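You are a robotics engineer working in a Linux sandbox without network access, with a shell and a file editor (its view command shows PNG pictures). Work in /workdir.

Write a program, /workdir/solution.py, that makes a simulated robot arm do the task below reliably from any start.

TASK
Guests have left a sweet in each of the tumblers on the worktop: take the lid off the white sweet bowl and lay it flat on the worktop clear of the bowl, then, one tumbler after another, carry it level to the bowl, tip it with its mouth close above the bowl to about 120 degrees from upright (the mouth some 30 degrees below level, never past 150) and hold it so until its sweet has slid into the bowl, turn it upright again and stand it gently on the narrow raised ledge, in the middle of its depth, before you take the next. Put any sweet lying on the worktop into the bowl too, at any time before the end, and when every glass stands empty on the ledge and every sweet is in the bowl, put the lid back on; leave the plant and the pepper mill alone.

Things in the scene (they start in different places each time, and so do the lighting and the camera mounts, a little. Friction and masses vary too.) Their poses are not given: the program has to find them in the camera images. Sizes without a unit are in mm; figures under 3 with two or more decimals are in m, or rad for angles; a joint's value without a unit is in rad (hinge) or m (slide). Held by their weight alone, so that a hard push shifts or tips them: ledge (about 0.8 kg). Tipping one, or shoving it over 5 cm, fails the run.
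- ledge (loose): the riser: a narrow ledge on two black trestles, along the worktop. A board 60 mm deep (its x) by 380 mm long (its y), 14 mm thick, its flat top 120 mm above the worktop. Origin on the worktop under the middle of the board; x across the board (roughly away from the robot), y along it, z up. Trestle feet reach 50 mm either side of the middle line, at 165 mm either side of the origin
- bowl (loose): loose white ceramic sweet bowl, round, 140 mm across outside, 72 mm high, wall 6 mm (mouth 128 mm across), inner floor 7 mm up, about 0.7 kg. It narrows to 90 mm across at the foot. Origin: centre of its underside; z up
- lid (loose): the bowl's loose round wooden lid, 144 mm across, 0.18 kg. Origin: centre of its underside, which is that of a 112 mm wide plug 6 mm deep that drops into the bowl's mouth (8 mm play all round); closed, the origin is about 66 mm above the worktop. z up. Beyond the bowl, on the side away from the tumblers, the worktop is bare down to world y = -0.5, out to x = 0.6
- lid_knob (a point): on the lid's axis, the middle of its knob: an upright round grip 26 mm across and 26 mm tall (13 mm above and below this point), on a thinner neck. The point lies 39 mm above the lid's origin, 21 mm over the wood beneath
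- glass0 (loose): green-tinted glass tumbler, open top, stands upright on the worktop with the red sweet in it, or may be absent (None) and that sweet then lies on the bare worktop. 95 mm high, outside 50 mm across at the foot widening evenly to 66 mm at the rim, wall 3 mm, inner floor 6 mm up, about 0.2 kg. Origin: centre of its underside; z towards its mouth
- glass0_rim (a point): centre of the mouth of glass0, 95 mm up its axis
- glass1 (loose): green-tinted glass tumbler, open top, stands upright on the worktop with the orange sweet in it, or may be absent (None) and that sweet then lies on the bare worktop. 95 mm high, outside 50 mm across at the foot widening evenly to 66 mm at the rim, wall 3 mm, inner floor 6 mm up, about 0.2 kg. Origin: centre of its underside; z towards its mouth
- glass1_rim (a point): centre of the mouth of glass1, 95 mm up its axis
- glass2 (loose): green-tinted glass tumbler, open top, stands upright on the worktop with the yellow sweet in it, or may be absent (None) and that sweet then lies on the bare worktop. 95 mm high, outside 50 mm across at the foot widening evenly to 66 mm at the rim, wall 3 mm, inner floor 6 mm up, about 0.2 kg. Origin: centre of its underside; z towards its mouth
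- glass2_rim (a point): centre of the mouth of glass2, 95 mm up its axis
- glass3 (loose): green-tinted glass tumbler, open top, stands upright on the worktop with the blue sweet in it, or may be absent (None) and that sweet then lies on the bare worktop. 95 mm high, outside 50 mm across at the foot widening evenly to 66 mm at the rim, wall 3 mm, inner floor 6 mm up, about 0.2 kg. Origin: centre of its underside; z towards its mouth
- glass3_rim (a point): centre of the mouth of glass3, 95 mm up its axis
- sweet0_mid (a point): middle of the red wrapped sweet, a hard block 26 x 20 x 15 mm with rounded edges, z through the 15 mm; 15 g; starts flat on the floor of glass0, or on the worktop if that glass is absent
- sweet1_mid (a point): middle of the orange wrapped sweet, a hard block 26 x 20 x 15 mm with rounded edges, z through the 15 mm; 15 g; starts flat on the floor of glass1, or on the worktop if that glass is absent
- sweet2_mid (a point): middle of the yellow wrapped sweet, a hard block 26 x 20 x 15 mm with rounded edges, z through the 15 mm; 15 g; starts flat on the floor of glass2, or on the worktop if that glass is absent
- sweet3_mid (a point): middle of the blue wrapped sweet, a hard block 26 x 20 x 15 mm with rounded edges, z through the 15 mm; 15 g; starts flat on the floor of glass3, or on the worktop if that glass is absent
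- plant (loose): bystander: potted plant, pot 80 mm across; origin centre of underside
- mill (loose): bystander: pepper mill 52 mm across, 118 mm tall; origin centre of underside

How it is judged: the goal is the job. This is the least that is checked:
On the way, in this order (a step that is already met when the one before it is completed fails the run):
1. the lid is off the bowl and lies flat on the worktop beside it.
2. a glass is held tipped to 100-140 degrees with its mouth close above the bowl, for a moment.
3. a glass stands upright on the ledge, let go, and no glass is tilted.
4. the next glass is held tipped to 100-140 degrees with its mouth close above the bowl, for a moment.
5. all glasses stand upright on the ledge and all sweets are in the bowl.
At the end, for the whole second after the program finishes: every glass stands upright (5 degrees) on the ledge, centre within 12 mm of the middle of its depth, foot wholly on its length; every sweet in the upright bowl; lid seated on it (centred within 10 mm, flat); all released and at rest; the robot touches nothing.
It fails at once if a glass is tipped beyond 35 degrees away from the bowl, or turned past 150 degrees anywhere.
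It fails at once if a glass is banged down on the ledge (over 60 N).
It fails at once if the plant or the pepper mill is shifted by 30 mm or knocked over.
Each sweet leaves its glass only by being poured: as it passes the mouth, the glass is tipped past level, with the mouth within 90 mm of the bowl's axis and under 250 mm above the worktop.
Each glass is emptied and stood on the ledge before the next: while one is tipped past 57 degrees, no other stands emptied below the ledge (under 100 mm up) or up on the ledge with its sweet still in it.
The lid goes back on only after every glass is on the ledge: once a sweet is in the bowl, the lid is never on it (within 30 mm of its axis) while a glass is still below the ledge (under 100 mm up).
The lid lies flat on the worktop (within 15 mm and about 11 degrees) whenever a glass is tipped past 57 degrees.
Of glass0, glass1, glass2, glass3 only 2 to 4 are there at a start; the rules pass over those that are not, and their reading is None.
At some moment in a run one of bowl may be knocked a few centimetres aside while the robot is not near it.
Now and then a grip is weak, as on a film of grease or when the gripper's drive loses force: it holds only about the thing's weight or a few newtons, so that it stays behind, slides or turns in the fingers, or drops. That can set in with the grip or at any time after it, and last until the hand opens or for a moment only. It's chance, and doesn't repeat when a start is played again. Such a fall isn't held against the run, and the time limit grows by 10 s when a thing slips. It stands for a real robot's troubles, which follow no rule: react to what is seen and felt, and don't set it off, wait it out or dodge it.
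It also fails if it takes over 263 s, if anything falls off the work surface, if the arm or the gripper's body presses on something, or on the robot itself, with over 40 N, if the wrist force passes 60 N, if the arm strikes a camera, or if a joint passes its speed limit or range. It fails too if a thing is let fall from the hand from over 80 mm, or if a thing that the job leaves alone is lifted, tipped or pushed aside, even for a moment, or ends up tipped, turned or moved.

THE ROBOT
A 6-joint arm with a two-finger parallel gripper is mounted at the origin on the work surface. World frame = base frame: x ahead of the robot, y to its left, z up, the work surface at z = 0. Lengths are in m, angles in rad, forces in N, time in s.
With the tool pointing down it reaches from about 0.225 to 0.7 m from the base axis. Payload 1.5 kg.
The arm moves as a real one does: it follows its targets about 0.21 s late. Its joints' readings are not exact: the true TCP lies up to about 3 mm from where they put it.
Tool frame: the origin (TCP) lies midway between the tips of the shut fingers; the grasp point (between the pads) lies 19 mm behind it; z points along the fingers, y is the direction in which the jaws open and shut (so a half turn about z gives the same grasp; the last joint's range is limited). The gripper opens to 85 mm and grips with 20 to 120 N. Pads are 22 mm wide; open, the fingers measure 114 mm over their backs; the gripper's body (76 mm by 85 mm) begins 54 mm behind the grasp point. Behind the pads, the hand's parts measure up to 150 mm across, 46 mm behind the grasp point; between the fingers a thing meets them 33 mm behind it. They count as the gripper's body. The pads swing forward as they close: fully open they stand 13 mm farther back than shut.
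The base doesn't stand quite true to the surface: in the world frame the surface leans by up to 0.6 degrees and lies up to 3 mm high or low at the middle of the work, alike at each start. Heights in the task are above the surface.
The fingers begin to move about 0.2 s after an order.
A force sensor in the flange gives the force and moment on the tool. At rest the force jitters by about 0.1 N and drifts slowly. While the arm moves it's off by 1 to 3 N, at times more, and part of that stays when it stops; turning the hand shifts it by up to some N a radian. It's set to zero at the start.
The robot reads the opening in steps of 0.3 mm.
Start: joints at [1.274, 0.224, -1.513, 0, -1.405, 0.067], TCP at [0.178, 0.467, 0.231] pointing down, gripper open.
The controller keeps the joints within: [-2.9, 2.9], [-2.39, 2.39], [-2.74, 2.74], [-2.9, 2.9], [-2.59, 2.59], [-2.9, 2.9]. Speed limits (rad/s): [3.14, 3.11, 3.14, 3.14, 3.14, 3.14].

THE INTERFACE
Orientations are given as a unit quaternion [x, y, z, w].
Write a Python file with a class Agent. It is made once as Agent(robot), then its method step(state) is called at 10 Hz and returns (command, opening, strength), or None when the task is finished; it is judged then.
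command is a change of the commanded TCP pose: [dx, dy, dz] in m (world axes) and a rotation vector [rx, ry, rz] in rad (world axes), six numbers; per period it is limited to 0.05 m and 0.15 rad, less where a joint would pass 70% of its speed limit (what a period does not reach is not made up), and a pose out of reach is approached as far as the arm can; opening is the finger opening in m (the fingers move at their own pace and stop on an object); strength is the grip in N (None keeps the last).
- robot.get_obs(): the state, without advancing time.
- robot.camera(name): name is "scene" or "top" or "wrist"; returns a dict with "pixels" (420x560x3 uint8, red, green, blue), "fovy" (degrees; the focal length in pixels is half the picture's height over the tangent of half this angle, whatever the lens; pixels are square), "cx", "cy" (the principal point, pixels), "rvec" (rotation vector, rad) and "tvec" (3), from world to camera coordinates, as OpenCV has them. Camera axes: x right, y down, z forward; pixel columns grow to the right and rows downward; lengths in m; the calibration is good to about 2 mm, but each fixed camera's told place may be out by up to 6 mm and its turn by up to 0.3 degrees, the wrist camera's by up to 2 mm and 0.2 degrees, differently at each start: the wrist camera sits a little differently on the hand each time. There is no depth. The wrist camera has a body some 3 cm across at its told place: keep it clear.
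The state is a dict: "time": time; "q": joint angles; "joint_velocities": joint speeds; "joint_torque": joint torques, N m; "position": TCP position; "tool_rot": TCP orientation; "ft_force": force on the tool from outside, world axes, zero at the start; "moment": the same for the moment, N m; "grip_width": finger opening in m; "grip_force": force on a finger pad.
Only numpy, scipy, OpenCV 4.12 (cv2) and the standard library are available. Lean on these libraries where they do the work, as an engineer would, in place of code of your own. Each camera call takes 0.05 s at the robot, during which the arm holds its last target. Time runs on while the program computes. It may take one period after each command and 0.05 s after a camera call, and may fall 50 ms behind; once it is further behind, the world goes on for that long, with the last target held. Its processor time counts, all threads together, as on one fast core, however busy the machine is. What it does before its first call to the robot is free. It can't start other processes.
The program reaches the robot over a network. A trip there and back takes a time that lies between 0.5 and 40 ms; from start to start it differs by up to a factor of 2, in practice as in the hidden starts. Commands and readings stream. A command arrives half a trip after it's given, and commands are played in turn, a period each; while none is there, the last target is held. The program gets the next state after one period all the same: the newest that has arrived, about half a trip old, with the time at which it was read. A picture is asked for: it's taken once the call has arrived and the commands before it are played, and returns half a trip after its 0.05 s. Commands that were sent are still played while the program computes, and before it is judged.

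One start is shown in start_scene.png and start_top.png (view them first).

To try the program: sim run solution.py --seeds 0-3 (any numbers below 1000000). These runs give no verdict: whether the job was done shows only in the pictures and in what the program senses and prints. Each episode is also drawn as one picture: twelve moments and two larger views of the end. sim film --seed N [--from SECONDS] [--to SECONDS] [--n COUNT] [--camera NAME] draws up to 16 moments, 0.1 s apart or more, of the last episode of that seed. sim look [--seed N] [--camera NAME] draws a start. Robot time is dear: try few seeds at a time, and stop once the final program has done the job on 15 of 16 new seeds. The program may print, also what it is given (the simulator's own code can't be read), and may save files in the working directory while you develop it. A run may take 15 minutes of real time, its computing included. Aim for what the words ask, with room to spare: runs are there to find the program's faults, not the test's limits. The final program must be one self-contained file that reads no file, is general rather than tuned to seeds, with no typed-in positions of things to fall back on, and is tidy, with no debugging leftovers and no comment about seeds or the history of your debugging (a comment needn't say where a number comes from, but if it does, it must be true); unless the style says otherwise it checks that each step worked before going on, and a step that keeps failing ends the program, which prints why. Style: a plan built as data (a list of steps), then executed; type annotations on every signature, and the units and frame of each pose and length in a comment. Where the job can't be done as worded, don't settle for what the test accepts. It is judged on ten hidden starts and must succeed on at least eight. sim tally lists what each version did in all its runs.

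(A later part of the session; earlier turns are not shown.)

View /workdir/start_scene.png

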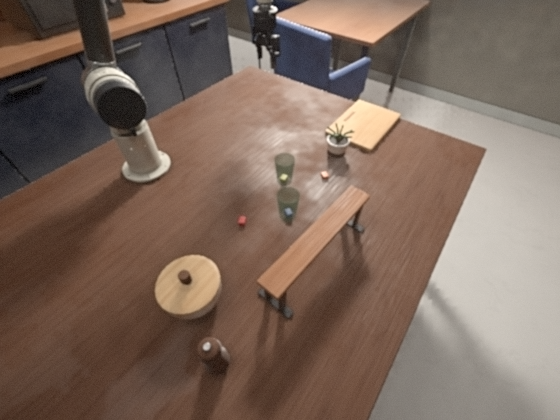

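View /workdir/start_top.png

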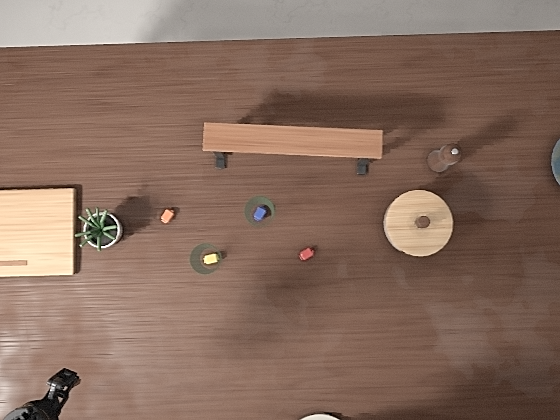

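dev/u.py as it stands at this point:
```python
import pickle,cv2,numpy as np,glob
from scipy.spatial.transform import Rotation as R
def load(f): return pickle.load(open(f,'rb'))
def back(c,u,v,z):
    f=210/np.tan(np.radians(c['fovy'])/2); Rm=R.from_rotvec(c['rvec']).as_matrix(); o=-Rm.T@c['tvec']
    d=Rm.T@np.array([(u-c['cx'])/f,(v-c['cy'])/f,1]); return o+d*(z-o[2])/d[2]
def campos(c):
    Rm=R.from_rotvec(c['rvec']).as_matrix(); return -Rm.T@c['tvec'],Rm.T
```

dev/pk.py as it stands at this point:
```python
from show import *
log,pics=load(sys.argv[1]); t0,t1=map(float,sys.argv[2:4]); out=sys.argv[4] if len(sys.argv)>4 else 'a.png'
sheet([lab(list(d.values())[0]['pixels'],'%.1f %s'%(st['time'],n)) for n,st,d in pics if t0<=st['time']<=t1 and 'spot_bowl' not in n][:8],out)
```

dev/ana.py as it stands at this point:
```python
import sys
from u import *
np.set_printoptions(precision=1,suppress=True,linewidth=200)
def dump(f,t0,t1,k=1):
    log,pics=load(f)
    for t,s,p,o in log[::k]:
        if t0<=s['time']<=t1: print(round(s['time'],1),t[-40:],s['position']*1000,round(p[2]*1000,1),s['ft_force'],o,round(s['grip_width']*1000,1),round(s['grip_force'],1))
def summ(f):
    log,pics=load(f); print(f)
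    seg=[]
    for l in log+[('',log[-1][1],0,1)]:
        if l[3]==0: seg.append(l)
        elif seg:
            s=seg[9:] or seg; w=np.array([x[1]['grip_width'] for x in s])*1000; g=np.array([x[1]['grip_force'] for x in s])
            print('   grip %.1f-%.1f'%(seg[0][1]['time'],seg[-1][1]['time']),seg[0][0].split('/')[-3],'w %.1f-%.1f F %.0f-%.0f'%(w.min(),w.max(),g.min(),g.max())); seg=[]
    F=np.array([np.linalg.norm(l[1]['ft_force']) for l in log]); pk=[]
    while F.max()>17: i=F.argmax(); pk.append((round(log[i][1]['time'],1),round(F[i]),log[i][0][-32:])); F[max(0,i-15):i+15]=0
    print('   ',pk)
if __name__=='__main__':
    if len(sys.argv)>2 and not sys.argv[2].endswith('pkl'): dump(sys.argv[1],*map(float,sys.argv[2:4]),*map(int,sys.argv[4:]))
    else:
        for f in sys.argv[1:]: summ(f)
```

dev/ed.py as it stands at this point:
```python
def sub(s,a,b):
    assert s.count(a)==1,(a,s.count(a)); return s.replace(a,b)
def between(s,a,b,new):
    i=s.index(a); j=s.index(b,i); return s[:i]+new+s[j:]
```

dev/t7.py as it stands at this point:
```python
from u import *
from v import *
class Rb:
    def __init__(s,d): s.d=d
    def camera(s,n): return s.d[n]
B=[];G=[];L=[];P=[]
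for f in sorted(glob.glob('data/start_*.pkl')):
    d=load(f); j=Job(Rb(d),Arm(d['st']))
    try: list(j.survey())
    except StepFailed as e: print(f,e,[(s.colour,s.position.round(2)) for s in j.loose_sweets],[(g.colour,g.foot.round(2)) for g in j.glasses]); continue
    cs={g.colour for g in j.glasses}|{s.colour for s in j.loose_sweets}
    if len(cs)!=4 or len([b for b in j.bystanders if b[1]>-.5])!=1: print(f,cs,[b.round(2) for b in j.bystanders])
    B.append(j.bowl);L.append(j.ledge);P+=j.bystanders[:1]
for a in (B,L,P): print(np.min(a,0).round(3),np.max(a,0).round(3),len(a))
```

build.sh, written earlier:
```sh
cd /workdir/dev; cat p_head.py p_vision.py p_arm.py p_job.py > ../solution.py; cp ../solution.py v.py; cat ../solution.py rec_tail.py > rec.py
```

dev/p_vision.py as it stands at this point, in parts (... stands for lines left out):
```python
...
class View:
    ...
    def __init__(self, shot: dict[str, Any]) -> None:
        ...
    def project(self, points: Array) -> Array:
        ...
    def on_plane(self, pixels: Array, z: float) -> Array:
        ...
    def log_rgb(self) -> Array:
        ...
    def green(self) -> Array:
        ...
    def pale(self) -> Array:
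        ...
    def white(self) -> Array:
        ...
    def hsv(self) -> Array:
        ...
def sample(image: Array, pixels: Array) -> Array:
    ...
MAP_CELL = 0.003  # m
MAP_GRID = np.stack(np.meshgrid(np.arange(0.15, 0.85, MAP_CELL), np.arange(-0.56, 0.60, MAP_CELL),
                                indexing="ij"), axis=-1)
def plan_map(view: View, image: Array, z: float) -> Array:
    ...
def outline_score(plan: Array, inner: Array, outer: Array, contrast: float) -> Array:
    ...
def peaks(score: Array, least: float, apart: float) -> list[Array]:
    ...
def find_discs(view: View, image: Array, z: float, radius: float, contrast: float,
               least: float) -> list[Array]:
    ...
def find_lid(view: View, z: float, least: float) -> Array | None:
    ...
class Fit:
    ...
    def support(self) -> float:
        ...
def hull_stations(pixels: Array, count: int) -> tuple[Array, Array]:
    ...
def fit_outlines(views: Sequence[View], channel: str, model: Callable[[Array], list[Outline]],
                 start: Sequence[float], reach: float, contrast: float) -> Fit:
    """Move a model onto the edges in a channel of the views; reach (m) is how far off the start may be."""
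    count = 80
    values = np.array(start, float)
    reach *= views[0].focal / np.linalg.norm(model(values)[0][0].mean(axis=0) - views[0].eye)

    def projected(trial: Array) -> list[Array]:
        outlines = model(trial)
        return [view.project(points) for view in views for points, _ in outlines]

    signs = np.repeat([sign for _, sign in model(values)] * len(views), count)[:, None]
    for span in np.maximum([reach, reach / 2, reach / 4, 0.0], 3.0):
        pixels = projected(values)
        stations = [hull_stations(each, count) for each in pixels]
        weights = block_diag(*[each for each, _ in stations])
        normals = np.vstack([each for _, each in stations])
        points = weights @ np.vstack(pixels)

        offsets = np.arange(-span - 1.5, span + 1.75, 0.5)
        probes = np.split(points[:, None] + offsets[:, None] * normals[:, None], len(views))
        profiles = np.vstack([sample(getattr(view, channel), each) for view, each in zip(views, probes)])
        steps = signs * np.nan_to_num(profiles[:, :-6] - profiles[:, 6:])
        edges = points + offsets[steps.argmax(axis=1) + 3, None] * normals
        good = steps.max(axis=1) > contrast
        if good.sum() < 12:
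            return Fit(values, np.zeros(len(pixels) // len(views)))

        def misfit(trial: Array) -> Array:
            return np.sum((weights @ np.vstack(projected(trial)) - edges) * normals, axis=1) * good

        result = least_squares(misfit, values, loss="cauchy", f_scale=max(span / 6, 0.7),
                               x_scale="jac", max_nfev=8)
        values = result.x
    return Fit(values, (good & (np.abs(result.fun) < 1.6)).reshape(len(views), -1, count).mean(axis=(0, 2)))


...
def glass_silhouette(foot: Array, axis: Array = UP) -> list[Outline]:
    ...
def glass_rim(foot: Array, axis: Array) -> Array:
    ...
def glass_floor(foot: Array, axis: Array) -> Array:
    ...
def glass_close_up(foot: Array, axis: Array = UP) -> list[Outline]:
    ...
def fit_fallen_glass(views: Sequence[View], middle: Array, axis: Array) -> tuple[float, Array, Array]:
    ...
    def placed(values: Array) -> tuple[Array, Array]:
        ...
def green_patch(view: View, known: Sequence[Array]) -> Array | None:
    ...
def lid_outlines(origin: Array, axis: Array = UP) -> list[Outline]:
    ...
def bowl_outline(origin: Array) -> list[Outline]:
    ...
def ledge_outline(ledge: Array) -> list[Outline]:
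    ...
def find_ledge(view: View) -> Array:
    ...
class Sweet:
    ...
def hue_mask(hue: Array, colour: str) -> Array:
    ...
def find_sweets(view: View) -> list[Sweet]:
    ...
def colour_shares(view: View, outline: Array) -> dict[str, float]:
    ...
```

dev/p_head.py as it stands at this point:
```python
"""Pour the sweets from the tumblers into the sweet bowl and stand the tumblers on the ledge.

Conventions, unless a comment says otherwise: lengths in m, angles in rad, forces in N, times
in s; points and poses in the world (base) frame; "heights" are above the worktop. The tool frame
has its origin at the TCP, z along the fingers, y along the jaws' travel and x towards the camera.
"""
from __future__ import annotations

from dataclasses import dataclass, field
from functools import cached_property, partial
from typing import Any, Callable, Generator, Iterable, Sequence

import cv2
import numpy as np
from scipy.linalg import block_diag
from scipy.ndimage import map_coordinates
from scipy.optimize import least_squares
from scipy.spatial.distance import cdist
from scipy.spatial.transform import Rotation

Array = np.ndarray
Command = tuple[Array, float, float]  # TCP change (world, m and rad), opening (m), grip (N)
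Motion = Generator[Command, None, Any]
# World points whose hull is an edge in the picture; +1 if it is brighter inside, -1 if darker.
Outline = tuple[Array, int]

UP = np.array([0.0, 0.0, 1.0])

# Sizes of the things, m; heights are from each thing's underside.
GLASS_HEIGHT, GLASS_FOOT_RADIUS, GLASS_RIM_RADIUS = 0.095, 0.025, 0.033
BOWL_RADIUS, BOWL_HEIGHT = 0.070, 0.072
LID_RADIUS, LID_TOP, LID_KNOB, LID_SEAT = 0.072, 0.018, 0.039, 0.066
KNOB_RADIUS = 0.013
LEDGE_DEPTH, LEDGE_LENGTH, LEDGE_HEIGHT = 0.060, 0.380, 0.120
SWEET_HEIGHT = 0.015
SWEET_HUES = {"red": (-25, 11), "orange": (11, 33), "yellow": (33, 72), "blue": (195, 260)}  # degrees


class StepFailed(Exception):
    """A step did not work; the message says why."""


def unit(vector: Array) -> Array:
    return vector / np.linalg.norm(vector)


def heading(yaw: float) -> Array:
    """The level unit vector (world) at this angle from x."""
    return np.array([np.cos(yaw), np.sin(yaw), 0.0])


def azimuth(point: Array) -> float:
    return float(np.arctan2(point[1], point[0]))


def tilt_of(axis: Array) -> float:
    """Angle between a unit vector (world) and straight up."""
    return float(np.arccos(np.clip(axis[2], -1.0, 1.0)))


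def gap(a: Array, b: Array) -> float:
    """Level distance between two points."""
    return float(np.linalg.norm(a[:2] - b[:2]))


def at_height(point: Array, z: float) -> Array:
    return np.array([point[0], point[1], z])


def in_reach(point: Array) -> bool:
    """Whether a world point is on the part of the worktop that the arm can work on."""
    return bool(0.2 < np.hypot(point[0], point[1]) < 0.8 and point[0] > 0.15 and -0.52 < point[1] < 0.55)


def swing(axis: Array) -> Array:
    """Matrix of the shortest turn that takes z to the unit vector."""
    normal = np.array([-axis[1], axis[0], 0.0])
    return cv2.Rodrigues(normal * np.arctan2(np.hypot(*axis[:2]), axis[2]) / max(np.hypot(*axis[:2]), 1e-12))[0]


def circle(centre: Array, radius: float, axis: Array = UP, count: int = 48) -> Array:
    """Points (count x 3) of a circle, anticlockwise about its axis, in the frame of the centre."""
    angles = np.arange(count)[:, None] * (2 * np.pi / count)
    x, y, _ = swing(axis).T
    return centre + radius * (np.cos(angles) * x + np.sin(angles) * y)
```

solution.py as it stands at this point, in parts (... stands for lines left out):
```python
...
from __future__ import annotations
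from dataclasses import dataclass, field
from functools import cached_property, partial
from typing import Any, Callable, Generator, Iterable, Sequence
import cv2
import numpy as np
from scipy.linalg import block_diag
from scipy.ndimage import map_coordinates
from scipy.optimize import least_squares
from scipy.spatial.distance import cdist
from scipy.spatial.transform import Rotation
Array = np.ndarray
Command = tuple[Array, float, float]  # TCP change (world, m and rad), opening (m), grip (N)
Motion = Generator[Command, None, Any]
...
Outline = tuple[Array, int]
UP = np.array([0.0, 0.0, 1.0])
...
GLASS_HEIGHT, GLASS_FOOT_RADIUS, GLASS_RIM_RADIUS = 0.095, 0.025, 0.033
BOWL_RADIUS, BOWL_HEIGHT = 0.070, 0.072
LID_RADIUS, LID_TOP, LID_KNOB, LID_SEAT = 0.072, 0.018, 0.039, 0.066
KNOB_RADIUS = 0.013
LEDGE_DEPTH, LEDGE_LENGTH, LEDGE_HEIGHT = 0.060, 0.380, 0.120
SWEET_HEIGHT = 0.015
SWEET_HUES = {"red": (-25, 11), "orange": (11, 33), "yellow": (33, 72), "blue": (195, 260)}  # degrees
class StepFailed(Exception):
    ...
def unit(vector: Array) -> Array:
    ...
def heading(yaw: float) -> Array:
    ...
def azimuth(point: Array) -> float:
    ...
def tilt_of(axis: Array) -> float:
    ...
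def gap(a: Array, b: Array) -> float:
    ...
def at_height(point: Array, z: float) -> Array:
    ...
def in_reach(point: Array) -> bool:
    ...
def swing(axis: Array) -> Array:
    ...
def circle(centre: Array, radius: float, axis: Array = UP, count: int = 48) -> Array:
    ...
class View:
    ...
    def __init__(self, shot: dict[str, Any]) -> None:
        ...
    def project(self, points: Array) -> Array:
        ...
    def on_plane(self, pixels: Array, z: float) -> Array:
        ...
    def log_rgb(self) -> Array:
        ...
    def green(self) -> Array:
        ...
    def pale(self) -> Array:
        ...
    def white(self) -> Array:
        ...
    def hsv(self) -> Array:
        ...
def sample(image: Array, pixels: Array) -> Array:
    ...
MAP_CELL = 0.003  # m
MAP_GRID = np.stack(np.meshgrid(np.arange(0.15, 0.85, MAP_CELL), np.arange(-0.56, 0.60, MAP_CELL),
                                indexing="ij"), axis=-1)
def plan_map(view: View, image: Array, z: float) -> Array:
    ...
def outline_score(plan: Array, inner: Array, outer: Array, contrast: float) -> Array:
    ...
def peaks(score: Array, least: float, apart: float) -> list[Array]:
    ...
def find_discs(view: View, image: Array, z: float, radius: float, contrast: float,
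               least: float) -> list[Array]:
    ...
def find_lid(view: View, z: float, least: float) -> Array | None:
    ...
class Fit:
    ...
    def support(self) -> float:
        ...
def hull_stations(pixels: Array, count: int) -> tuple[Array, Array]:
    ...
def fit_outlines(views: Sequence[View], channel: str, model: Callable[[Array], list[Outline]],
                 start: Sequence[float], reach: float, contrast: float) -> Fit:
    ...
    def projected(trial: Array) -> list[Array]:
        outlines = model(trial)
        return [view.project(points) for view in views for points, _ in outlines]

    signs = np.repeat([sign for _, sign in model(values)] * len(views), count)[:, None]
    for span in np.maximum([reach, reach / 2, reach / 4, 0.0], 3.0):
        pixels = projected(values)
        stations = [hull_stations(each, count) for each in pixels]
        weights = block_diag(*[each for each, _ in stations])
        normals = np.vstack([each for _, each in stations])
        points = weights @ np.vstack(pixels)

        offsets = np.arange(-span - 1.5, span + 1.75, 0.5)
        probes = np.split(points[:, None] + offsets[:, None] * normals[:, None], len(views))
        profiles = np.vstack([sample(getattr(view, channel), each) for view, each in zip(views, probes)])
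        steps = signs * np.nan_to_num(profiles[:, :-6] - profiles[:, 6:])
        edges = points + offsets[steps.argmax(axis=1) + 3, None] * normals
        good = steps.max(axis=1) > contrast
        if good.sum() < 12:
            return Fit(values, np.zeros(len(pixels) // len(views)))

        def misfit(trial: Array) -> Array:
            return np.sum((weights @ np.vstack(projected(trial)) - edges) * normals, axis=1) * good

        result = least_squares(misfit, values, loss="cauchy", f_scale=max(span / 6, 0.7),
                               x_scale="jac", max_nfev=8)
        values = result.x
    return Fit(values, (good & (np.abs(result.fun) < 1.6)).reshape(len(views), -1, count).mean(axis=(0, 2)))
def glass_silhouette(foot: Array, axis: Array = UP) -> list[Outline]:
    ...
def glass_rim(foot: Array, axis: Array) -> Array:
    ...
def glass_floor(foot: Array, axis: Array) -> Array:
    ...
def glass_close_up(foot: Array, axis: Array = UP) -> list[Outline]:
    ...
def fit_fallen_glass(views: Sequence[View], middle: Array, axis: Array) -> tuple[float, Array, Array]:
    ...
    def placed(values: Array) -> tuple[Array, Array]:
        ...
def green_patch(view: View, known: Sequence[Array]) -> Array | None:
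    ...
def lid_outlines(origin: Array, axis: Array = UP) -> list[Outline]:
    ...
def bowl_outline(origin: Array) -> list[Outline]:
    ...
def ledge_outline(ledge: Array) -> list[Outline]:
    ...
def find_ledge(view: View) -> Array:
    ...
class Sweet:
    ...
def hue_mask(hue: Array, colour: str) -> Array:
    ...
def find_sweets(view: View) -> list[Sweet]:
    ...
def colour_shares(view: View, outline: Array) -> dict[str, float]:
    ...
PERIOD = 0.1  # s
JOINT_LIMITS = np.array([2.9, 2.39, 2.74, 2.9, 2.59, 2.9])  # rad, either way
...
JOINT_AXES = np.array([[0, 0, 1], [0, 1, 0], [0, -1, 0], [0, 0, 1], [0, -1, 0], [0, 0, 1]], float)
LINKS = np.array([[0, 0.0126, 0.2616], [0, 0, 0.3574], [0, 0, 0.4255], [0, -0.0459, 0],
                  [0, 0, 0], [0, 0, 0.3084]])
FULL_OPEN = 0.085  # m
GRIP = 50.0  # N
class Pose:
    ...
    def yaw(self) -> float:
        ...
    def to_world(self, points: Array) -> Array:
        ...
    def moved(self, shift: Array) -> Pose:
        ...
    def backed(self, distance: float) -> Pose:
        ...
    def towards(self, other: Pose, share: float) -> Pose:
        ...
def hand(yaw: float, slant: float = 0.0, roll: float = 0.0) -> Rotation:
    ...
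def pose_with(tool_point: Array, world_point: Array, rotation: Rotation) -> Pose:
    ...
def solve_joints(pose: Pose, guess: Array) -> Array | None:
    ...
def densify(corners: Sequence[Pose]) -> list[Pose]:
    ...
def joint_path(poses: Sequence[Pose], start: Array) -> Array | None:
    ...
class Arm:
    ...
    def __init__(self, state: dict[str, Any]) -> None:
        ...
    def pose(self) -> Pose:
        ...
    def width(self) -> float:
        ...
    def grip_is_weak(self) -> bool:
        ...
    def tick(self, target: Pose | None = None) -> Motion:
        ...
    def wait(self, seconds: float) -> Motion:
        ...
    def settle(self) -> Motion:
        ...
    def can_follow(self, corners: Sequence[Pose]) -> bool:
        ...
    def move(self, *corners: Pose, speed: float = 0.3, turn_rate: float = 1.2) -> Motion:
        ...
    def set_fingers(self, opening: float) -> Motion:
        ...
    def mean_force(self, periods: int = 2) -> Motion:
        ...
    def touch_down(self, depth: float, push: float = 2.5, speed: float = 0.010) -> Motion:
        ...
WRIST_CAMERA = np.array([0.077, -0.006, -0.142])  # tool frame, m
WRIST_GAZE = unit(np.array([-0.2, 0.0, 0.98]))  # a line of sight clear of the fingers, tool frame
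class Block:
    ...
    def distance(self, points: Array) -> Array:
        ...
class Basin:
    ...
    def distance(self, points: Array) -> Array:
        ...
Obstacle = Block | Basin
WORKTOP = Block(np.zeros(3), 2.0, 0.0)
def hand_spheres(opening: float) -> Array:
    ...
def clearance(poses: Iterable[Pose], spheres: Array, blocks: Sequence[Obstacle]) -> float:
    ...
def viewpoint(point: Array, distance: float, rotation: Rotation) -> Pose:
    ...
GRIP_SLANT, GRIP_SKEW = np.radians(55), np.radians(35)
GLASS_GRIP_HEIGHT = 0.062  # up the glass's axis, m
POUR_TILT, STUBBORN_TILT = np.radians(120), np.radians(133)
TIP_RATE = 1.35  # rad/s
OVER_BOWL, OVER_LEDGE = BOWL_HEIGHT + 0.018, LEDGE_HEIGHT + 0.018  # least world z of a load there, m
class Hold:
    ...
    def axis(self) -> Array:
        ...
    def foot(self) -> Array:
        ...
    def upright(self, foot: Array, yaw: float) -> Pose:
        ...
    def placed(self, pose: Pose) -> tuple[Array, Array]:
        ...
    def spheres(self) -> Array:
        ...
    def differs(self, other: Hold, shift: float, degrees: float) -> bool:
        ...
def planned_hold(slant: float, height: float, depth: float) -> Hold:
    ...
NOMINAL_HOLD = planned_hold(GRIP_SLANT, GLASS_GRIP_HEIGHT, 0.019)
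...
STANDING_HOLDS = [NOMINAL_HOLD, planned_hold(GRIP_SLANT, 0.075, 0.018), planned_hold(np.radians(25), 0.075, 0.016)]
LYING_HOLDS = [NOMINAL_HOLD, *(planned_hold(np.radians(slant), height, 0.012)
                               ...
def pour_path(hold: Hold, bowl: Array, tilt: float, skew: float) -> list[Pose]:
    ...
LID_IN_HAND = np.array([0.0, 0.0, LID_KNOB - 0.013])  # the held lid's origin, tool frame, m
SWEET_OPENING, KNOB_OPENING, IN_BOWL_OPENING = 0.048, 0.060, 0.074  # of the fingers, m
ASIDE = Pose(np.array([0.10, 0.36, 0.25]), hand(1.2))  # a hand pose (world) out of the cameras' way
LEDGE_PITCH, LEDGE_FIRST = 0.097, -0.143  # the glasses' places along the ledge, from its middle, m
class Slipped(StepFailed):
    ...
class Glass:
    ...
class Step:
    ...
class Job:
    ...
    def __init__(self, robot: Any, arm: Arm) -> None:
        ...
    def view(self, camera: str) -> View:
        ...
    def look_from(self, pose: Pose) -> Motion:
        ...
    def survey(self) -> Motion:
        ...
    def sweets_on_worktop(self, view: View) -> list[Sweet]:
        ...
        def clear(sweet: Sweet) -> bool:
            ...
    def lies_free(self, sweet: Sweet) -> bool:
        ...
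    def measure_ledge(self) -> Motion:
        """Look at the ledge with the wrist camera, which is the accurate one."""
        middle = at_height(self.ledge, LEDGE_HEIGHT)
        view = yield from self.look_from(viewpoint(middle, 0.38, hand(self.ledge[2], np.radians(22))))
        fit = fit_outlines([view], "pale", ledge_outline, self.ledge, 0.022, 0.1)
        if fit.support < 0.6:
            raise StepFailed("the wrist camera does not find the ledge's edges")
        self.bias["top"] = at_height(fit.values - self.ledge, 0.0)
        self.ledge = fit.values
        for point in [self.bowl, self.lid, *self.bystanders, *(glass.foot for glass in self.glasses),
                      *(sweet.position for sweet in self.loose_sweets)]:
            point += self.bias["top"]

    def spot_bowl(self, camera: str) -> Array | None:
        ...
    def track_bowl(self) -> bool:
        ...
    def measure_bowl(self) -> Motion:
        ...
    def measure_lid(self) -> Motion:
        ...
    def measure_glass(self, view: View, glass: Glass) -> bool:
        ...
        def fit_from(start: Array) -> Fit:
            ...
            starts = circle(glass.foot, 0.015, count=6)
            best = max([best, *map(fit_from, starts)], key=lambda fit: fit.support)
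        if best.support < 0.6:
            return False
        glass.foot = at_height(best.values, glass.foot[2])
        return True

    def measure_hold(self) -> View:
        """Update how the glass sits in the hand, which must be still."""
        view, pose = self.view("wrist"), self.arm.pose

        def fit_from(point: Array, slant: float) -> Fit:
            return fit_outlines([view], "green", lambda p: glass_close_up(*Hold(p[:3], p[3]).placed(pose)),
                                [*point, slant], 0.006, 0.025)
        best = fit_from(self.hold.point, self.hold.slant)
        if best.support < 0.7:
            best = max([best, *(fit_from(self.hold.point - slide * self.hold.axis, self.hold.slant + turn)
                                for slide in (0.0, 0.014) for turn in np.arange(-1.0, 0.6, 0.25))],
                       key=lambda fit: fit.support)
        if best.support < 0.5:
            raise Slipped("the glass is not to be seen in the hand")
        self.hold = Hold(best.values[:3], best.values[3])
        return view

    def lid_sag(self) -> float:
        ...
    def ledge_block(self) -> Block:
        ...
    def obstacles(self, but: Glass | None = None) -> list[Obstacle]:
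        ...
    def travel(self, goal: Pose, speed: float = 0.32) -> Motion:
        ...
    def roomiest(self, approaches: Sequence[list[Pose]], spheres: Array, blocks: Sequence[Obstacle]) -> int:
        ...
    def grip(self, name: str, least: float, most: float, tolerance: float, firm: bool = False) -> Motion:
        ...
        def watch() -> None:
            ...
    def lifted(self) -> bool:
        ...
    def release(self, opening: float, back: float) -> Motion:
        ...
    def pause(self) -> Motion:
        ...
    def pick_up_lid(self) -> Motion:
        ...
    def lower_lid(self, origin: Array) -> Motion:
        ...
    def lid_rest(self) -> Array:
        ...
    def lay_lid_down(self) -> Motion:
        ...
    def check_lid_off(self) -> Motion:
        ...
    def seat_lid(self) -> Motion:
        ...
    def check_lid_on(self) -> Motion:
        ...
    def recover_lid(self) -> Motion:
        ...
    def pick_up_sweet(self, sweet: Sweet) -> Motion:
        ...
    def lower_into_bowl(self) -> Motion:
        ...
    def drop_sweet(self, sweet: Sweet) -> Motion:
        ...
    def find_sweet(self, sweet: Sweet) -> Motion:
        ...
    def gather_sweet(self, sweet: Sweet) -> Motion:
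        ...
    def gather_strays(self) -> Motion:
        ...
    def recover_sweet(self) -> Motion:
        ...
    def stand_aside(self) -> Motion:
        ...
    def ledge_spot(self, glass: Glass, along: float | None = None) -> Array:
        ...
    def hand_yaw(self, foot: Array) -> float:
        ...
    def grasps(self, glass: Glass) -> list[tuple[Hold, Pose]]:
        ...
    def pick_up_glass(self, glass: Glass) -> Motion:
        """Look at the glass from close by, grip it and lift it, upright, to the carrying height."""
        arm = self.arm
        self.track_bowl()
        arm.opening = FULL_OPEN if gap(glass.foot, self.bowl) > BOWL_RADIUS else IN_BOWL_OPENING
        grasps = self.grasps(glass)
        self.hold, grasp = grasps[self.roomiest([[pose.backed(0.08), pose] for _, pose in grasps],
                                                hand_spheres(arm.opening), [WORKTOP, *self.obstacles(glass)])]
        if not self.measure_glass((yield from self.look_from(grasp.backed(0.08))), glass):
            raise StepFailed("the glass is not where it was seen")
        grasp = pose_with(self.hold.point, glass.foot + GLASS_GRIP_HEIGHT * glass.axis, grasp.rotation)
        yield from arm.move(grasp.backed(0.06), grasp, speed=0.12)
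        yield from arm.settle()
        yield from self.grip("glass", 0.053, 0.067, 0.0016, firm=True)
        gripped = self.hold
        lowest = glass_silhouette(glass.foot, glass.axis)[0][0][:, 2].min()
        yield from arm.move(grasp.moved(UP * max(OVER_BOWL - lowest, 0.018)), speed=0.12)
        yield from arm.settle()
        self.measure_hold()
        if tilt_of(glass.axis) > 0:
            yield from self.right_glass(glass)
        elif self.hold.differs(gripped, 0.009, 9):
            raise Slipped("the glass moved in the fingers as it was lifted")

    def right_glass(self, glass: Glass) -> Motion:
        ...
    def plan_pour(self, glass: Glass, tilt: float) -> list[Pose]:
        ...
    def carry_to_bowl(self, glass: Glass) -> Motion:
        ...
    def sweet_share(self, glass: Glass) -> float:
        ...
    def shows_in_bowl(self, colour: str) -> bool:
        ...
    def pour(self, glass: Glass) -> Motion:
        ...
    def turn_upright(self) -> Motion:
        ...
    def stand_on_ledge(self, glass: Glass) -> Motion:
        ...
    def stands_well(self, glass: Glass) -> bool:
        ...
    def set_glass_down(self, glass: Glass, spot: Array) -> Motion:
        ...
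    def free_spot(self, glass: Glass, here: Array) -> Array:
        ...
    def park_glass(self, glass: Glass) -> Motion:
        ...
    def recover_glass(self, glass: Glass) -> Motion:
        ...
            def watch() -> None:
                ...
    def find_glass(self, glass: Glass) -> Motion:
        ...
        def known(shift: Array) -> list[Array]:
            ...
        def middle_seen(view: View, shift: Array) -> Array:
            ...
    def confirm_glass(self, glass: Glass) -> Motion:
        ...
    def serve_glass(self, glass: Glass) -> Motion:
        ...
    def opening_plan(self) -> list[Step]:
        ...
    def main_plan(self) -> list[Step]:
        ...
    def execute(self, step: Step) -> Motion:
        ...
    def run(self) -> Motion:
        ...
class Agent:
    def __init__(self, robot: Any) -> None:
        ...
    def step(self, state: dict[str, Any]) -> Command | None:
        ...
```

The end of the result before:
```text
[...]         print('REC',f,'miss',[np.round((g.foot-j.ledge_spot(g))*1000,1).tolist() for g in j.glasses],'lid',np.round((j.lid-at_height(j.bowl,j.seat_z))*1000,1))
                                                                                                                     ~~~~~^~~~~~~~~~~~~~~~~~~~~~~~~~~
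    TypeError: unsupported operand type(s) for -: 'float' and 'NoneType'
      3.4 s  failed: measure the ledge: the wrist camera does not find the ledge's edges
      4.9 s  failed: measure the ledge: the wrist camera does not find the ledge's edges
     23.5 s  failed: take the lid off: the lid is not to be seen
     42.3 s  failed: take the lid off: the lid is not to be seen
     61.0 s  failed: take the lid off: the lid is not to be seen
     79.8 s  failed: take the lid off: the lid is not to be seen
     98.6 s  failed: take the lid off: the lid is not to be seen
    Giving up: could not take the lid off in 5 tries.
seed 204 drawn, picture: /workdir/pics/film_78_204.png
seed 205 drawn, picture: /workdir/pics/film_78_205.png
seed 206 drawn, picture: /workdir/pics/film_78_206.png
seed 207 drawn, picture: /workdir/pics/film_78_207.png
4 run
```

```bash
cd /workdir/dev; ls -t rec | head -5; for f in $(ls -t rec/* | head -4); do python3 -c "
from u import *
l,p=load('$f'); print('$f',l[-1][1]['time'])"; done | tee o1; f=$(grep ' 98' o1 | cut -d' ' -f1); python3 pk.py $f 0 19; cp $f s207.pkl; python3 ana.py rec/091324_284.pkl 101.8 103.4; python3 ana.py rec/091255_265.pkl 41.5 42.8
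```

View /workdir/dev/a.png

```text
091324_284.pkl
091302_597.pkl
091255_265.pkl
091207_108.pkl
090833_333.pkl
rec/091324_284.pkl 148.5167
rec/091302_597.pkl 129.55
rec/091255_265.pkl 129.475
rec/091207_108.pkl 98.6
101.9 serve_glass/carry_to_bowl/move [531.5 353.7 141.4] 141.1 [ 0.3  0.5 -2.4] 0.0 60.4 53.9
102.0 serve_glass/carry_to_bowl/move [531.5 353.8 141.7] 141.2 [ 0.2  0.2 -2.1] 0.0 60.4 53.9
102.1 serve_glass/carry_to_bowl/move [531.8 353.9 143.5] 141.3 [ 0.3  0.3 -2.5] 0.0 60.4 53.9
102.2 serve_glass/carry_to_bowl/move [530.3 350.8 144.4] 141.4 [ 1.1  2.7 -2.4] 0.0 60.4 53.9
102.3 serve_glass/carry_to_bowl/move [526.5 341.7 143.3] 141.6 [-0.6  2.8 -1.8] 0.0 60.4 53.9
102.4 serve_glass/carry_to_bowl/move [523.8 327.2 142.6] 141.7 [ 0.7  2.3 -1.8] 0.0 60.4 53.9
102.5 serve_glass/carry_to_bowl/move [520.4 310.6 143. ] 141.9 [ 0.6  1.4 -2.2] 0.0 60.4 53.9
102.6 serve_glass/carry_to_bowl/move [516.6 292.5 143.3] 142.0 [-1.3  1.5 -1.7] 0.0 60.4 53.9
102.7 serve_glass/carry_to_bowl/move [512.5 273.8 143.5] 142.1 [-0.3  1.5 -1.9] 0.0 60.4 53.9
102.8 serve_glass/carry_to_bowl/move [508.4 254.9 143.7] 142.3 [ 0.7  0.6 -1.3] 0.0 60.4 53.9
102.9 recover_glass/settle/wait [504.2 236.  143.8] 142.3 [-0.2  1.2 -2.8] 0.0 58.3 53.3
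103.0 recover_glass/settle/wait [500.3 216.8 143.9] 142.3 [ 0.3 -0.3 -1.3] 0.0 58.3 53.3
103.1 recover_glass/settle/wait [497.2 202.4 144. ] 142.3 [ 0.   0.3 -0.2] 0.0 58.3 53.3
103.2 recover_glass/settle [496.2 196.2 144. ] 142.3 [ 0.4 -0.3 -1.5] 0.0 58.3 53.4
103.3 recover_glass/settle [495.7 194.  143.5] 142.3 [-0.1  0.8 -2.2] 0.0 58.3 53.4
103.4 recover_glass/park_glass/move [495.3 193.2 143. ] 141.6 [ 0.   1.  -1.5] 0.0 58.3 53.4
41.5 serve_glass/pick_up_glass/settle/wait [549.  134.4  52.6] 51.1 [0.1 0.3 1.3] 0.085 85.0 0.0
41.6 serve_glass/pick_up_glass/settle/wait [549.8 135.1  52.1] 51.1 [0.2 0.5 0.9] 0.085 85.0 0.0
41.7 lass/pick_up_glass/grip/set_fingers/wait [550.2 135.4  51.9] 51.1 [0.3 0.3 1.3] 0.0 85.0 0.0
41.8 lass/pick_up_glass/grip/set_fingers/wait [550.3 135.4  51.9] 51.1 [0.2 0.3 1.4] 0.0 85.0 0.0
41.9 lass/pick_up_glass/grip/set_fingers/wait [550.4 135.5  51.8] 51.1 [0.4 0.5 1.3] 0.0 85.0 0.0
42.0 lass/pick_up_glass/grip/set_fingers/wait [550.4 135.5  51.8] 51.1 [0.3 0.4 1.1] 0.0 73.9 0.0
42.1 rve_glass/pick_up_glass/grip/set_fingers [550.9 135.6  52.2] 51.1 [1.1 0.4 8.3] 0.0 61.4 52.6
42.2 serve_glass/pick_up_glass/move [551.2 135.6  52.3] 51.7 [0.2 0.3 2.1] 0.0 61.4 53.6
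42.3 recover_glass/release/set_fingers/wait [551.  135.4  51.9] 51.7 [-1.2  1.2 -2.8] 0.085 59.0 53.7
42.4 recover_glass/release/set_fingers/wait [551.1 135.4  51.9] 51.7 [-0.   1.5 -2.1] 0.085 59.0 53.7
42.5 recover_glass/release/set_fingers/wait [551.1 135.4  52. ] 51.7 [ 0.4  1.2 -1.6] 0.085 59.0 53.7
42.6 recover_glass/release/set_fingers/wait [551.2 135.4  52. ] 51.7 [0.8 1.2 1. ] 0.085 70.8 0.0
42.7 recover_glass/release/set_fingers [550.9 135.4  51.8] 51.7 [0.4 1.  0.8] 0.085 83.6 0.0
```

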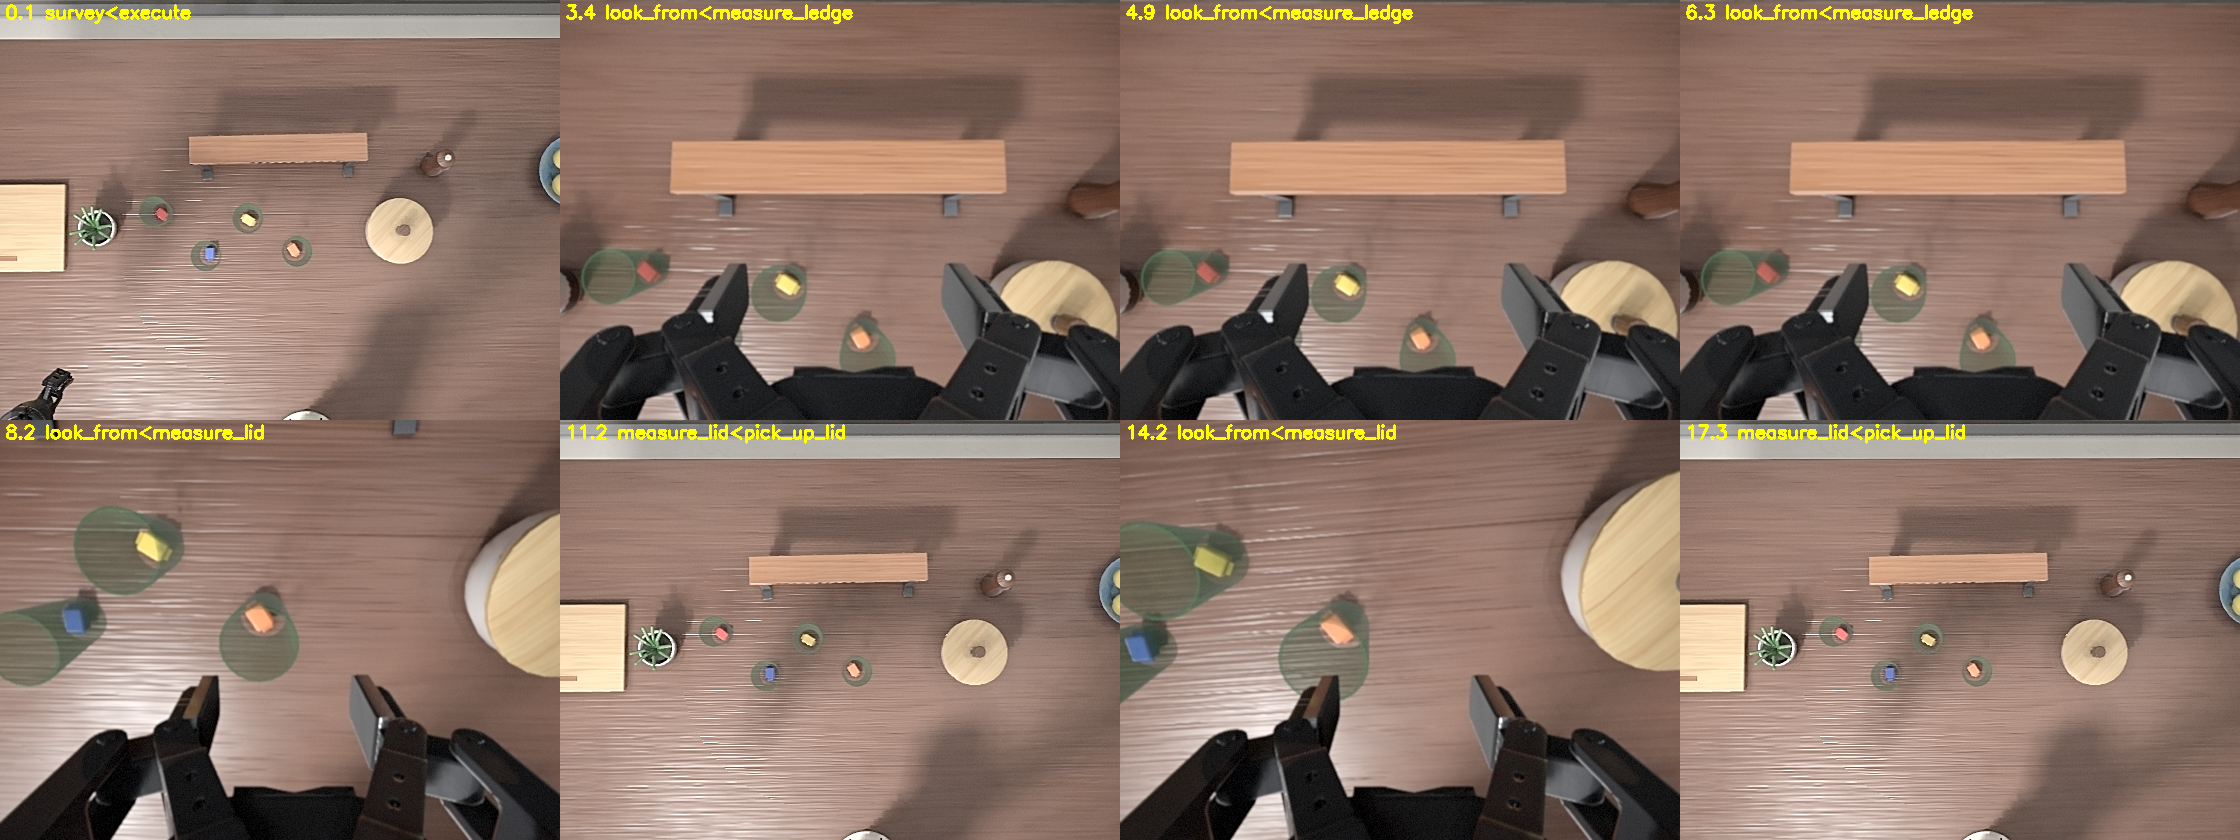

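```bash
cd /workdir/dev; python3 - <<'E'
from ed import *
s=open('p_vision.py').read()
s=sub(s,'''            return np.sum((weights @ np.vstack(projected(trial)) - edges) * normals, axis=1) * good
''','''            # A slight pull to where the model is keeps it from sliding along its own edges.
            moved = weights @ np.vstack(projected(trial))
            return np.concatenate([np.sum((moved - edges) * normals, axis=1) * good, 0.03 * (moved - points).ravel()])
''')
s=sub(s,'''    return Fit(values, (good & (np.abs(result.fun) < 1.6)).reshape(len(views), -1, count).mean(axis=(0, 2)))''','''    on_edge = good & (np.abs(result.fun[:len(good)]) < 1.6)
    return Fit(values, on_edge.reshape(len(views), -1, count).mean(axis=(0, 2)))''')
open('p_vision.py','w').write(s)
E
. ./build.sh; cat > t12.py <<'E'
from u import *
from v import *
np.set_printoptions(precision=2,suppress=True,linewidth=190)
chs={'pale':[.5,.5,0],'a':[1,1,-1],'b':[1,1.5,-2],'c':[.5,1.5,-1.5]}
seen=set()
for f in sorted(glob.glob('rec/*.pkl')):
    log,pics=load(f)
    if f[-7:] in seen: continue
    seen.add(f[-7:]); top=View(pics[0][2]['top']); w=View(pics[1][2]['wrist']); row=[]
    for k,c in chs.items():
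        top.x=top.log_rgb@np.float32(c); w.x=w.log_rgb@np.float32(c)
        T=fit_outlines([top],'x',ledge_outline,find_ledge(top),.012,.1); W=fit_outlines([w],'x',ledge_outline,T.values,.022,.1)
        if k=='pale': ref=T.values
        al=heading(W.values[2]+np.pi/2); ac=heading(W.values[2]); c0=at_height(W.values,.12)
        con=[float(np.diff(sample(w.x,w.project(np.array([c0+d*(h+.005),c0+d*(h-.005)]))))[0]) for d,h in((al,.19),(-al,.19),(ac,.03),(-ac,.03))]
        row.append('%s %.2f %.2f %s c%.2f'%(k,T.support,W.support,((W.values-ref)*1000).round(1),min(con)))
    print(*row,sep=' | ')
E
python3 t12.py
```

```text
pale 1.00 0.97 [-6.3 -4.7 11.2] c0.33 | a 1.00 0.96 [-6.  -4.8 13.6] c0.43 | b 0.62 0.69 [-4.9 -4.6 15.8] c0.36 | c 0.97 0.79 [-6.3 -4.6  7.4] c0.30
pale 1.00 0.97 [-8.7 -6.2  4.8] c0.28 | a 1.00 1.00 [-8.7 -6.4  5. ] c0.42 | b 0.70 0.79 [-9.7 -6.5  0.3] c0.41 | c 0.97 0.97 [-9.3 -6.6  2.2] c0.32
pale 1.00 1.00 [  2.7 -12.1   7.9] c0.31 | a 1.00 0.99 [  2.6 -12.1   7.9] c0.45 | b 0.99 0.89 [  2.  -11.9  10.2] c0.38 | c 1.00 0.96 [  2.4 -12.1   8.5] c0.31
pale 1.00 0.97 [-2.1  0.4  6.8] c0.17 | a 1.00 0.97 [-2.2  0.5  6.5] c0.29 | b 0.65 0.65 [-2.1  0.2  8.5] c0.30 | c 1.00 0.94 [-2.4  0.3  4.9] c0.24
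pale 1.00 1.00 [ 4.8 -3.8 11.9] c0.29 | a 1.00 1.00 [ 4.8 -3.9 11.9] c0.42 | b 0.97 0.93 [ 4.7 -4.1 12.5] c0.37 | c 1.00 0.99 [ 4.7 -4.1 11.7] c0.31
pale 1.00 1.00 [-3.3 -2.9  5.5] c0.22 | a 1.00 1.00 [-3.4 -2.9  5.8] c0.39 | b 0.53 0.60 [-5.  -3.5 -1.6] c0.32 | c 1.00 0.97 [-3.5 -3.4  3. ] c0.32
pale 1.00 0.99 [ 4.4  0.4 10.1] c0.33 | a 1.00 0.99 [4.4 0.3 9.4] c0.36 | b 0.66 0.50 [ 4.2 -1.2 13.7] c0.12 | c 1.00 0.94 [4.3 0.1 8.9] c0.17
pale 1.00 1.00 [-0.1 -7.6  1.5] c0.25 | a 1.00 0.96 [ 0.3 -7.6  4.2] c0.29 | b 0.54 0.60 [ 0.2 -7.3  6.4] c0.21 | c 1.00 0.90 [ 0.4 -7.9  5. ] c0.18
pale 1.00 1.00 [  1.3 -12.8   0.2] c0.28 | a 1.00 1.00 [  1.2 -12.8   0.8] c0.41 | b 0.93 0.78 [  0.7 -13.3   1.6] c0.39 | c 1.00 0.99 [  0.9 -13.1   1.3] c0.31
pale 1.00 0.94 [ 0.6 -2.2  2.8] c0.35 | a 1.00 0.97 [ 0.5 -2.6  3.3] c0.50 | b 0.72 0.60 [ 2.6 -2.1  5.1] c0.40 | c 1.00 0.56 [ 0.  -2.4  2.1] c0.37
pale 1.00 0.97 [ 2.2 -5.6  9.1] c0.34 | a 1.00 0.99 [ 2.2 -5.7  9. ] c0.38 | b 0.91 0.94 [ 1.6 -5.5 10.3] c0.25 | c 1.00 0.95 [ 2.  -5.8  8.2] c0.23
pale 1.00 1.00 [ 6.3 -3.   3.5] c0.29 | a 1.00 0.95 [ 6.3 -3.   2.8] c0.42 | b 0.94 0.96 [ 7.3 -3.   2.5] c0.37 | c 1.00 0.95 [ 6.4 -3.   2.9] c0.30
pale 1.00 1.00 [ 1.6 -6.3  7.4] c0.25 | a 1.00 1.00 [ 1.5 -6.5  7.3] c0.36 | b 0.97 0.72 [ 1.1 -6.8  4.7] c0.31 | c 0.99 0.99 [ 1.2 -6.5  5.8] c0.26
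pale 1.00 0.94 [ 0.3 -6.2  5.5] c0.26 | a 1.00 0.90 [ 0.4 -6.3  4. ] c0.38 | b 0.64 0.71 [ 1.  -6.7  7.5] c0.38 | c 1.00 0.80 [-0.1 -6.4  1.1] c0.29
pale 1.00 1.00 [-3.7 -0.3  7.6] c0.30 | a 1.00 0.89 [-3.5 -0.3  8.2] c0.40 | b 0.72 0.81 [-2.8 -0.7  6.5] c0.34 | c 1.00 0.96 [-3.3 -0.5  8.4] c0.29
```

```bash
cd /workdir/dev; cat > t13.py <<'E'
from u import *
src=open('v.py').read()
log,pics=load('s207.pkl')
for damp in ('0.0','0.03'):
    import types,sys; m=types.ModuleType('m'); sys.modules['m']=m
    exec(src.replace('0.03 * (moved',damp+' * (moved').replace("        values = result.x\n","        values = result.x; DBG and print('   ',span,good.sum(),values.round(4),result.nfev,result.status)\n"),m.__dict__)
    m.DBG=0; top=m.View(pics[0][2]['top']); c=m.find_ledge(top); T=m.fit_outlines([top],'pale',m.ledge_outline,c,.012,.1); print(c,T)
    m.DBG=1
    for i in (1,3): print(m.fit_outlines([m.View(pics[i][2]['wrist'])],'pale',m.ledge_outline,T.values,.022,.1))
E
python3 t13.py
```

```text
[0.657 0.061 0.   ] Fit(values=array([0.65735703, 0.06145037, 0.02052733]), supports=array([1.]))
    19.21801608591188 79 [0.669  0.0614 0.0204] 8 0
    9.60900804295594 79 [0.6599 0.048  0.0126] 8 0
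    4.80450402147797 67 [0.6617 0.1896 0.0078] 7 3
    3.0 46 [ 0.6653 -0.4036  0.0221] 8 0
Fit(values=array([ 0.66527285, -0.40357659,  0.02207664]), supports=array([0.575]))
    19.246588508624296 79 [0.6689 0.0614 0.0204] 8 0
    9.623294254312148 79 [0.6599 0.048  0.0132] 8 0
    4.811647127156074 68 [0.6623 0.0517 0.0072] 8 0
    3.0 71 [0.6618 0.276  0.0231] 8 0
Fit(values=array([0.66177183, 0.27603776, 0.02308878]), supports=array([0.825]))
[0.657 0.061 0.   ] Fit(values=array([0.65734036, 0.06144199, 0.02071685]), supports=array([1.]))
    19.218170691290226 79 [0.6662 0.0603 0.0204] 8 0
    9.609085345645113 79 [0.6638 0.0582 0.0239] 8 2
    4.804542672822556 80 [0.6636 0.0582 0.0239] 6 2
    3.0 80 [0.6636 0.0585 0.0242] 8 2
Fit(values=array([0.6636468 , 0.05846005, 0.02418652]), supports=array([1.]))
    19.246743008369982 79 [0.6662 0.0603 0.0206] 8 0
    9.623371504184991 79 [0.6637 0.0582 0.0241] 8 2
    4.811685752092496 80 [0.6637 0.0582 0.0251] 8 2
    3.0 80 [0.6636 0.0582 0.024 ] 8 0
Fit(values=array([0.66360716, 0.05816773, 0.02395625]), supports=array([0.95]))
```

```bash
cd /workdir/dev; cp v.py v_old.py; python3 - <<'E'
from ed import *
s=open('p_vision.py').read()
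s=between(s,"        def misfit(trial","    return Fit(values, on_edge",'''        def shifts(trial: Array) -> Array:
            return (weights @ np.vstack(projected(trial))).ravel()

        # Reweighted linear least squares, with a slight pull to where the model is, which keeps
        # it from sliding along its own edges.
        motion = approx_fprime(values, shifts, 1e-5)
        outward = np.einsum("ijk,ij->ik", motion.reshape(len(points), 2, -1), normals)
        wanted = np.sum((edges - points) * normals, axis=1)
        misfit = wanted
        for scale in np.geomspace(span, max(span / 8, 0.7), 8):
            trust = good / (1 + (misfit / scale) ** 2)
            change = np.linalg.lstsq(outward.T @ (trust[:, None] * outward) + 3e-4 * motion.T @ motion,
                                     outward.T @ (trust * wanted), rcond=None)[0]
            misfit = wanted - outward @ change
        values = values + change
    on_edge = good & (np.abs(misfit) < 1.6)
''')
s=sub(s,"[reach, reach / 2, reach / 4, 0.0]","[reach, reach / 2, reach / 4, 0.0, 0.0]")
open('p_vision.py','w').write(s)
s=open('p_head.py').read()
s=sub(s,"import least_squares","import approx_fprime")
open('p_head.py','w').write(s)
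s=open('p_job.py').read()
s=sub(s,'''        if fit.support < 0.6:
            raise StepFailed("the wrist camera does not find the ledge's edges")''','''        if fit.support < 0.6 or gap(fit.values, self.ledge) > 0.03:
            raise StepFailed("the wrist camera does not find the ledge's edges")''')
open('p_job.py','w').write(s)
E
. ./build.sh; python3 t7.py; cat > t14.py <<'E'
from u import *
import v as N, v_old as O, time
np.set_printoptions(precision=2,suppress=True,linewidth=190)
rng=np.random.default_rng(0); S={}
def test(kind,shot,ch,mk,start,reach,con,noise):
    ref=None
    for name,M in (('old',O),('new',N)):
        v=M.View(shot)
        if ref is None: ref=N.fit_outlines([N.View(shot)],ch,mk(N),start,reach,con).values
        r=np.random.default_rng(1)
        for k in range(3):
            t=time.time(); F=M.fit_outlines([v],ch,mk(M),ref+r.uniform(-1,1,len(ref))*noise,reach,con)
            S.setdefault((kind,name),[]).append((np.abs(F.values-ref)[:min(3,len(ref)) if kind!='ledge' else 2].max()*1000,F.support,time.time()-t))
seen=set()
for f in sorted(glob.glob('rec/*.pkl'))[::-1]:
    if f[-7:] in seen: continue
    seen.add(f[-7:]); log,pics=load(f)
    for n,st,d in pics:
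        P=N.Pose(st['position'],R.from_quat(st['tool_rot'])); sh=list(d.values())[0]; v=N.View(sh)
        if n=='look_from<measure_ledge': test('ledge',sh,'pale',lambda M:M.ledge_outline,N.find_ledge(N.View(pics[0][2]['top'])),.022,.1,[.014,.014,.015])
        if n.startswith('measure_hold') and rng.random()<.4: test('hold',sh,'green',lambda M:lambda p:M.glass_close_up(*M.Hold(p[:3],p[3]).placed(P)),[0,0,-.017,.96],.006,.025,[.003,.002,.004,.08])
        if n=='look_from<pick_up_glass': test('pre',sh,'green',lambda M:lambda p:M.glass_close_up(M.at_height(p,0)),P.to_world(np.array([0,0,.062]))[:2],.008,.025,[.006,.006])
        if n=='look_from<measure_lid':
            z=.066 if st['position'][2]>.18 else 0; g=N.find_lid(v,z,.4)
            if g is not None: test('lid',sh,'pale',lambda M:lambda p:M.lid_outlines(p[:3],M.unit(np.append(p[3:],1.))),[*g,0,0],.014,.1,[.005,.005,.015,.1,.1])
            else: print('nolid',f,st['time'])
        if n=='lid_sag<lower_lid': test('sag',sh,'pale',lambda M:lambda p:M.lid_outlines(p)[:1],P.to_world(N.LID_IN_HAND),.008,.1,[.002,.002,.01])
        if n=='spot_bowl<track_bowl' and rng.random()<.15:
            r=[x for x in N.find_discs(v,v.white,.072,.07,.4,.35) if N.gap(x,np.array([.47,-.2]))<.11]
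            if r: test('spot',sh,'white',lambda M:lambda p:M.bowl_outline(M.at_height(p,0)),r[0][:2],.01,.2,[.004,.004])
for k,a in sorted(S.items()):
    a=np.array(a); print(k,len(a),'err50/95/max',np.percentile(a[:,0],[50,95,100]),'sup min/5/50',np.percentile(a[:,1],[0,5,50]),'t',a[:,2].mean().round(3))
E
python3 t14.py
```

```text
[ 0.429 -0.248  0.   ] [ 0.501 -0.155  0.   ] 56
[ 0.653  0.029 -0.118] [0.691 0.098 0.121] 56
[0.492 0.451 0.   ] [0.522 0.49  0.   ] 56
('hold', 'new') 174 err50/95/max [0.01 0.06 9.77] sup min/5/50 [0.38 0.72 0.85] t 0.013
('hold', 'old') 174 err50/95/max [0.03 0.28 9.77] sup min/5/50 [0.69 0.73 0.85] t 0.035
('ledge', 'new') 51 err50/95/max [0.05 0.14 0.26] sup min/5/50 [0.94 0.94 1.  ] t 0.005
('ledge', 'old') 51 err50/95/max [0.08 0.28 0.56] sup min/5/50 [0.89 0.93 1.  ] t 0.011
('lid', 'new') 255 err50/95/max [ 0.03  1.03 12.  ] sup min/5/50 [0.28 0.35 1.  ] t 0.012
('lid', 'old') 255 err50/95/max [ 0.03  1.37 11.25] sup min/5/50 [0.3  0.35 1.  ] t 0.036
('pre', 'new') 138 err50/95/max [ 0.01  0.04 11.2 ] sup min/5/50 [0.01 0.69 0.89] t 0.01
('pre', 'old') 138 err50/95/max [ 0.05  0.19 11.27] sup min/5/50 [0.01 0.68 0.88] t 0.023
('sag', 'new') 162 err50/95/max [ 0.03  0.12 21.64] sup min/5/50 [0.42 0.65 0.72] t 0.008
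('sag', 'old') 162 err50/95/max [ 0.05  0.15 19.31] sup min/5/50 [0.49 0.65 0.72] t 0.023
('spot', 'new') 105 err50/95/max [0.1  0.38 0.9 ] sup min/5/50 [0.45 0.51 0.85] t 0.005
('spot', 'old') 105 err50/95/max [0.39 0.86 1.36] sup min/5/50 [0.44 0.51 0.81] t 0.013
```

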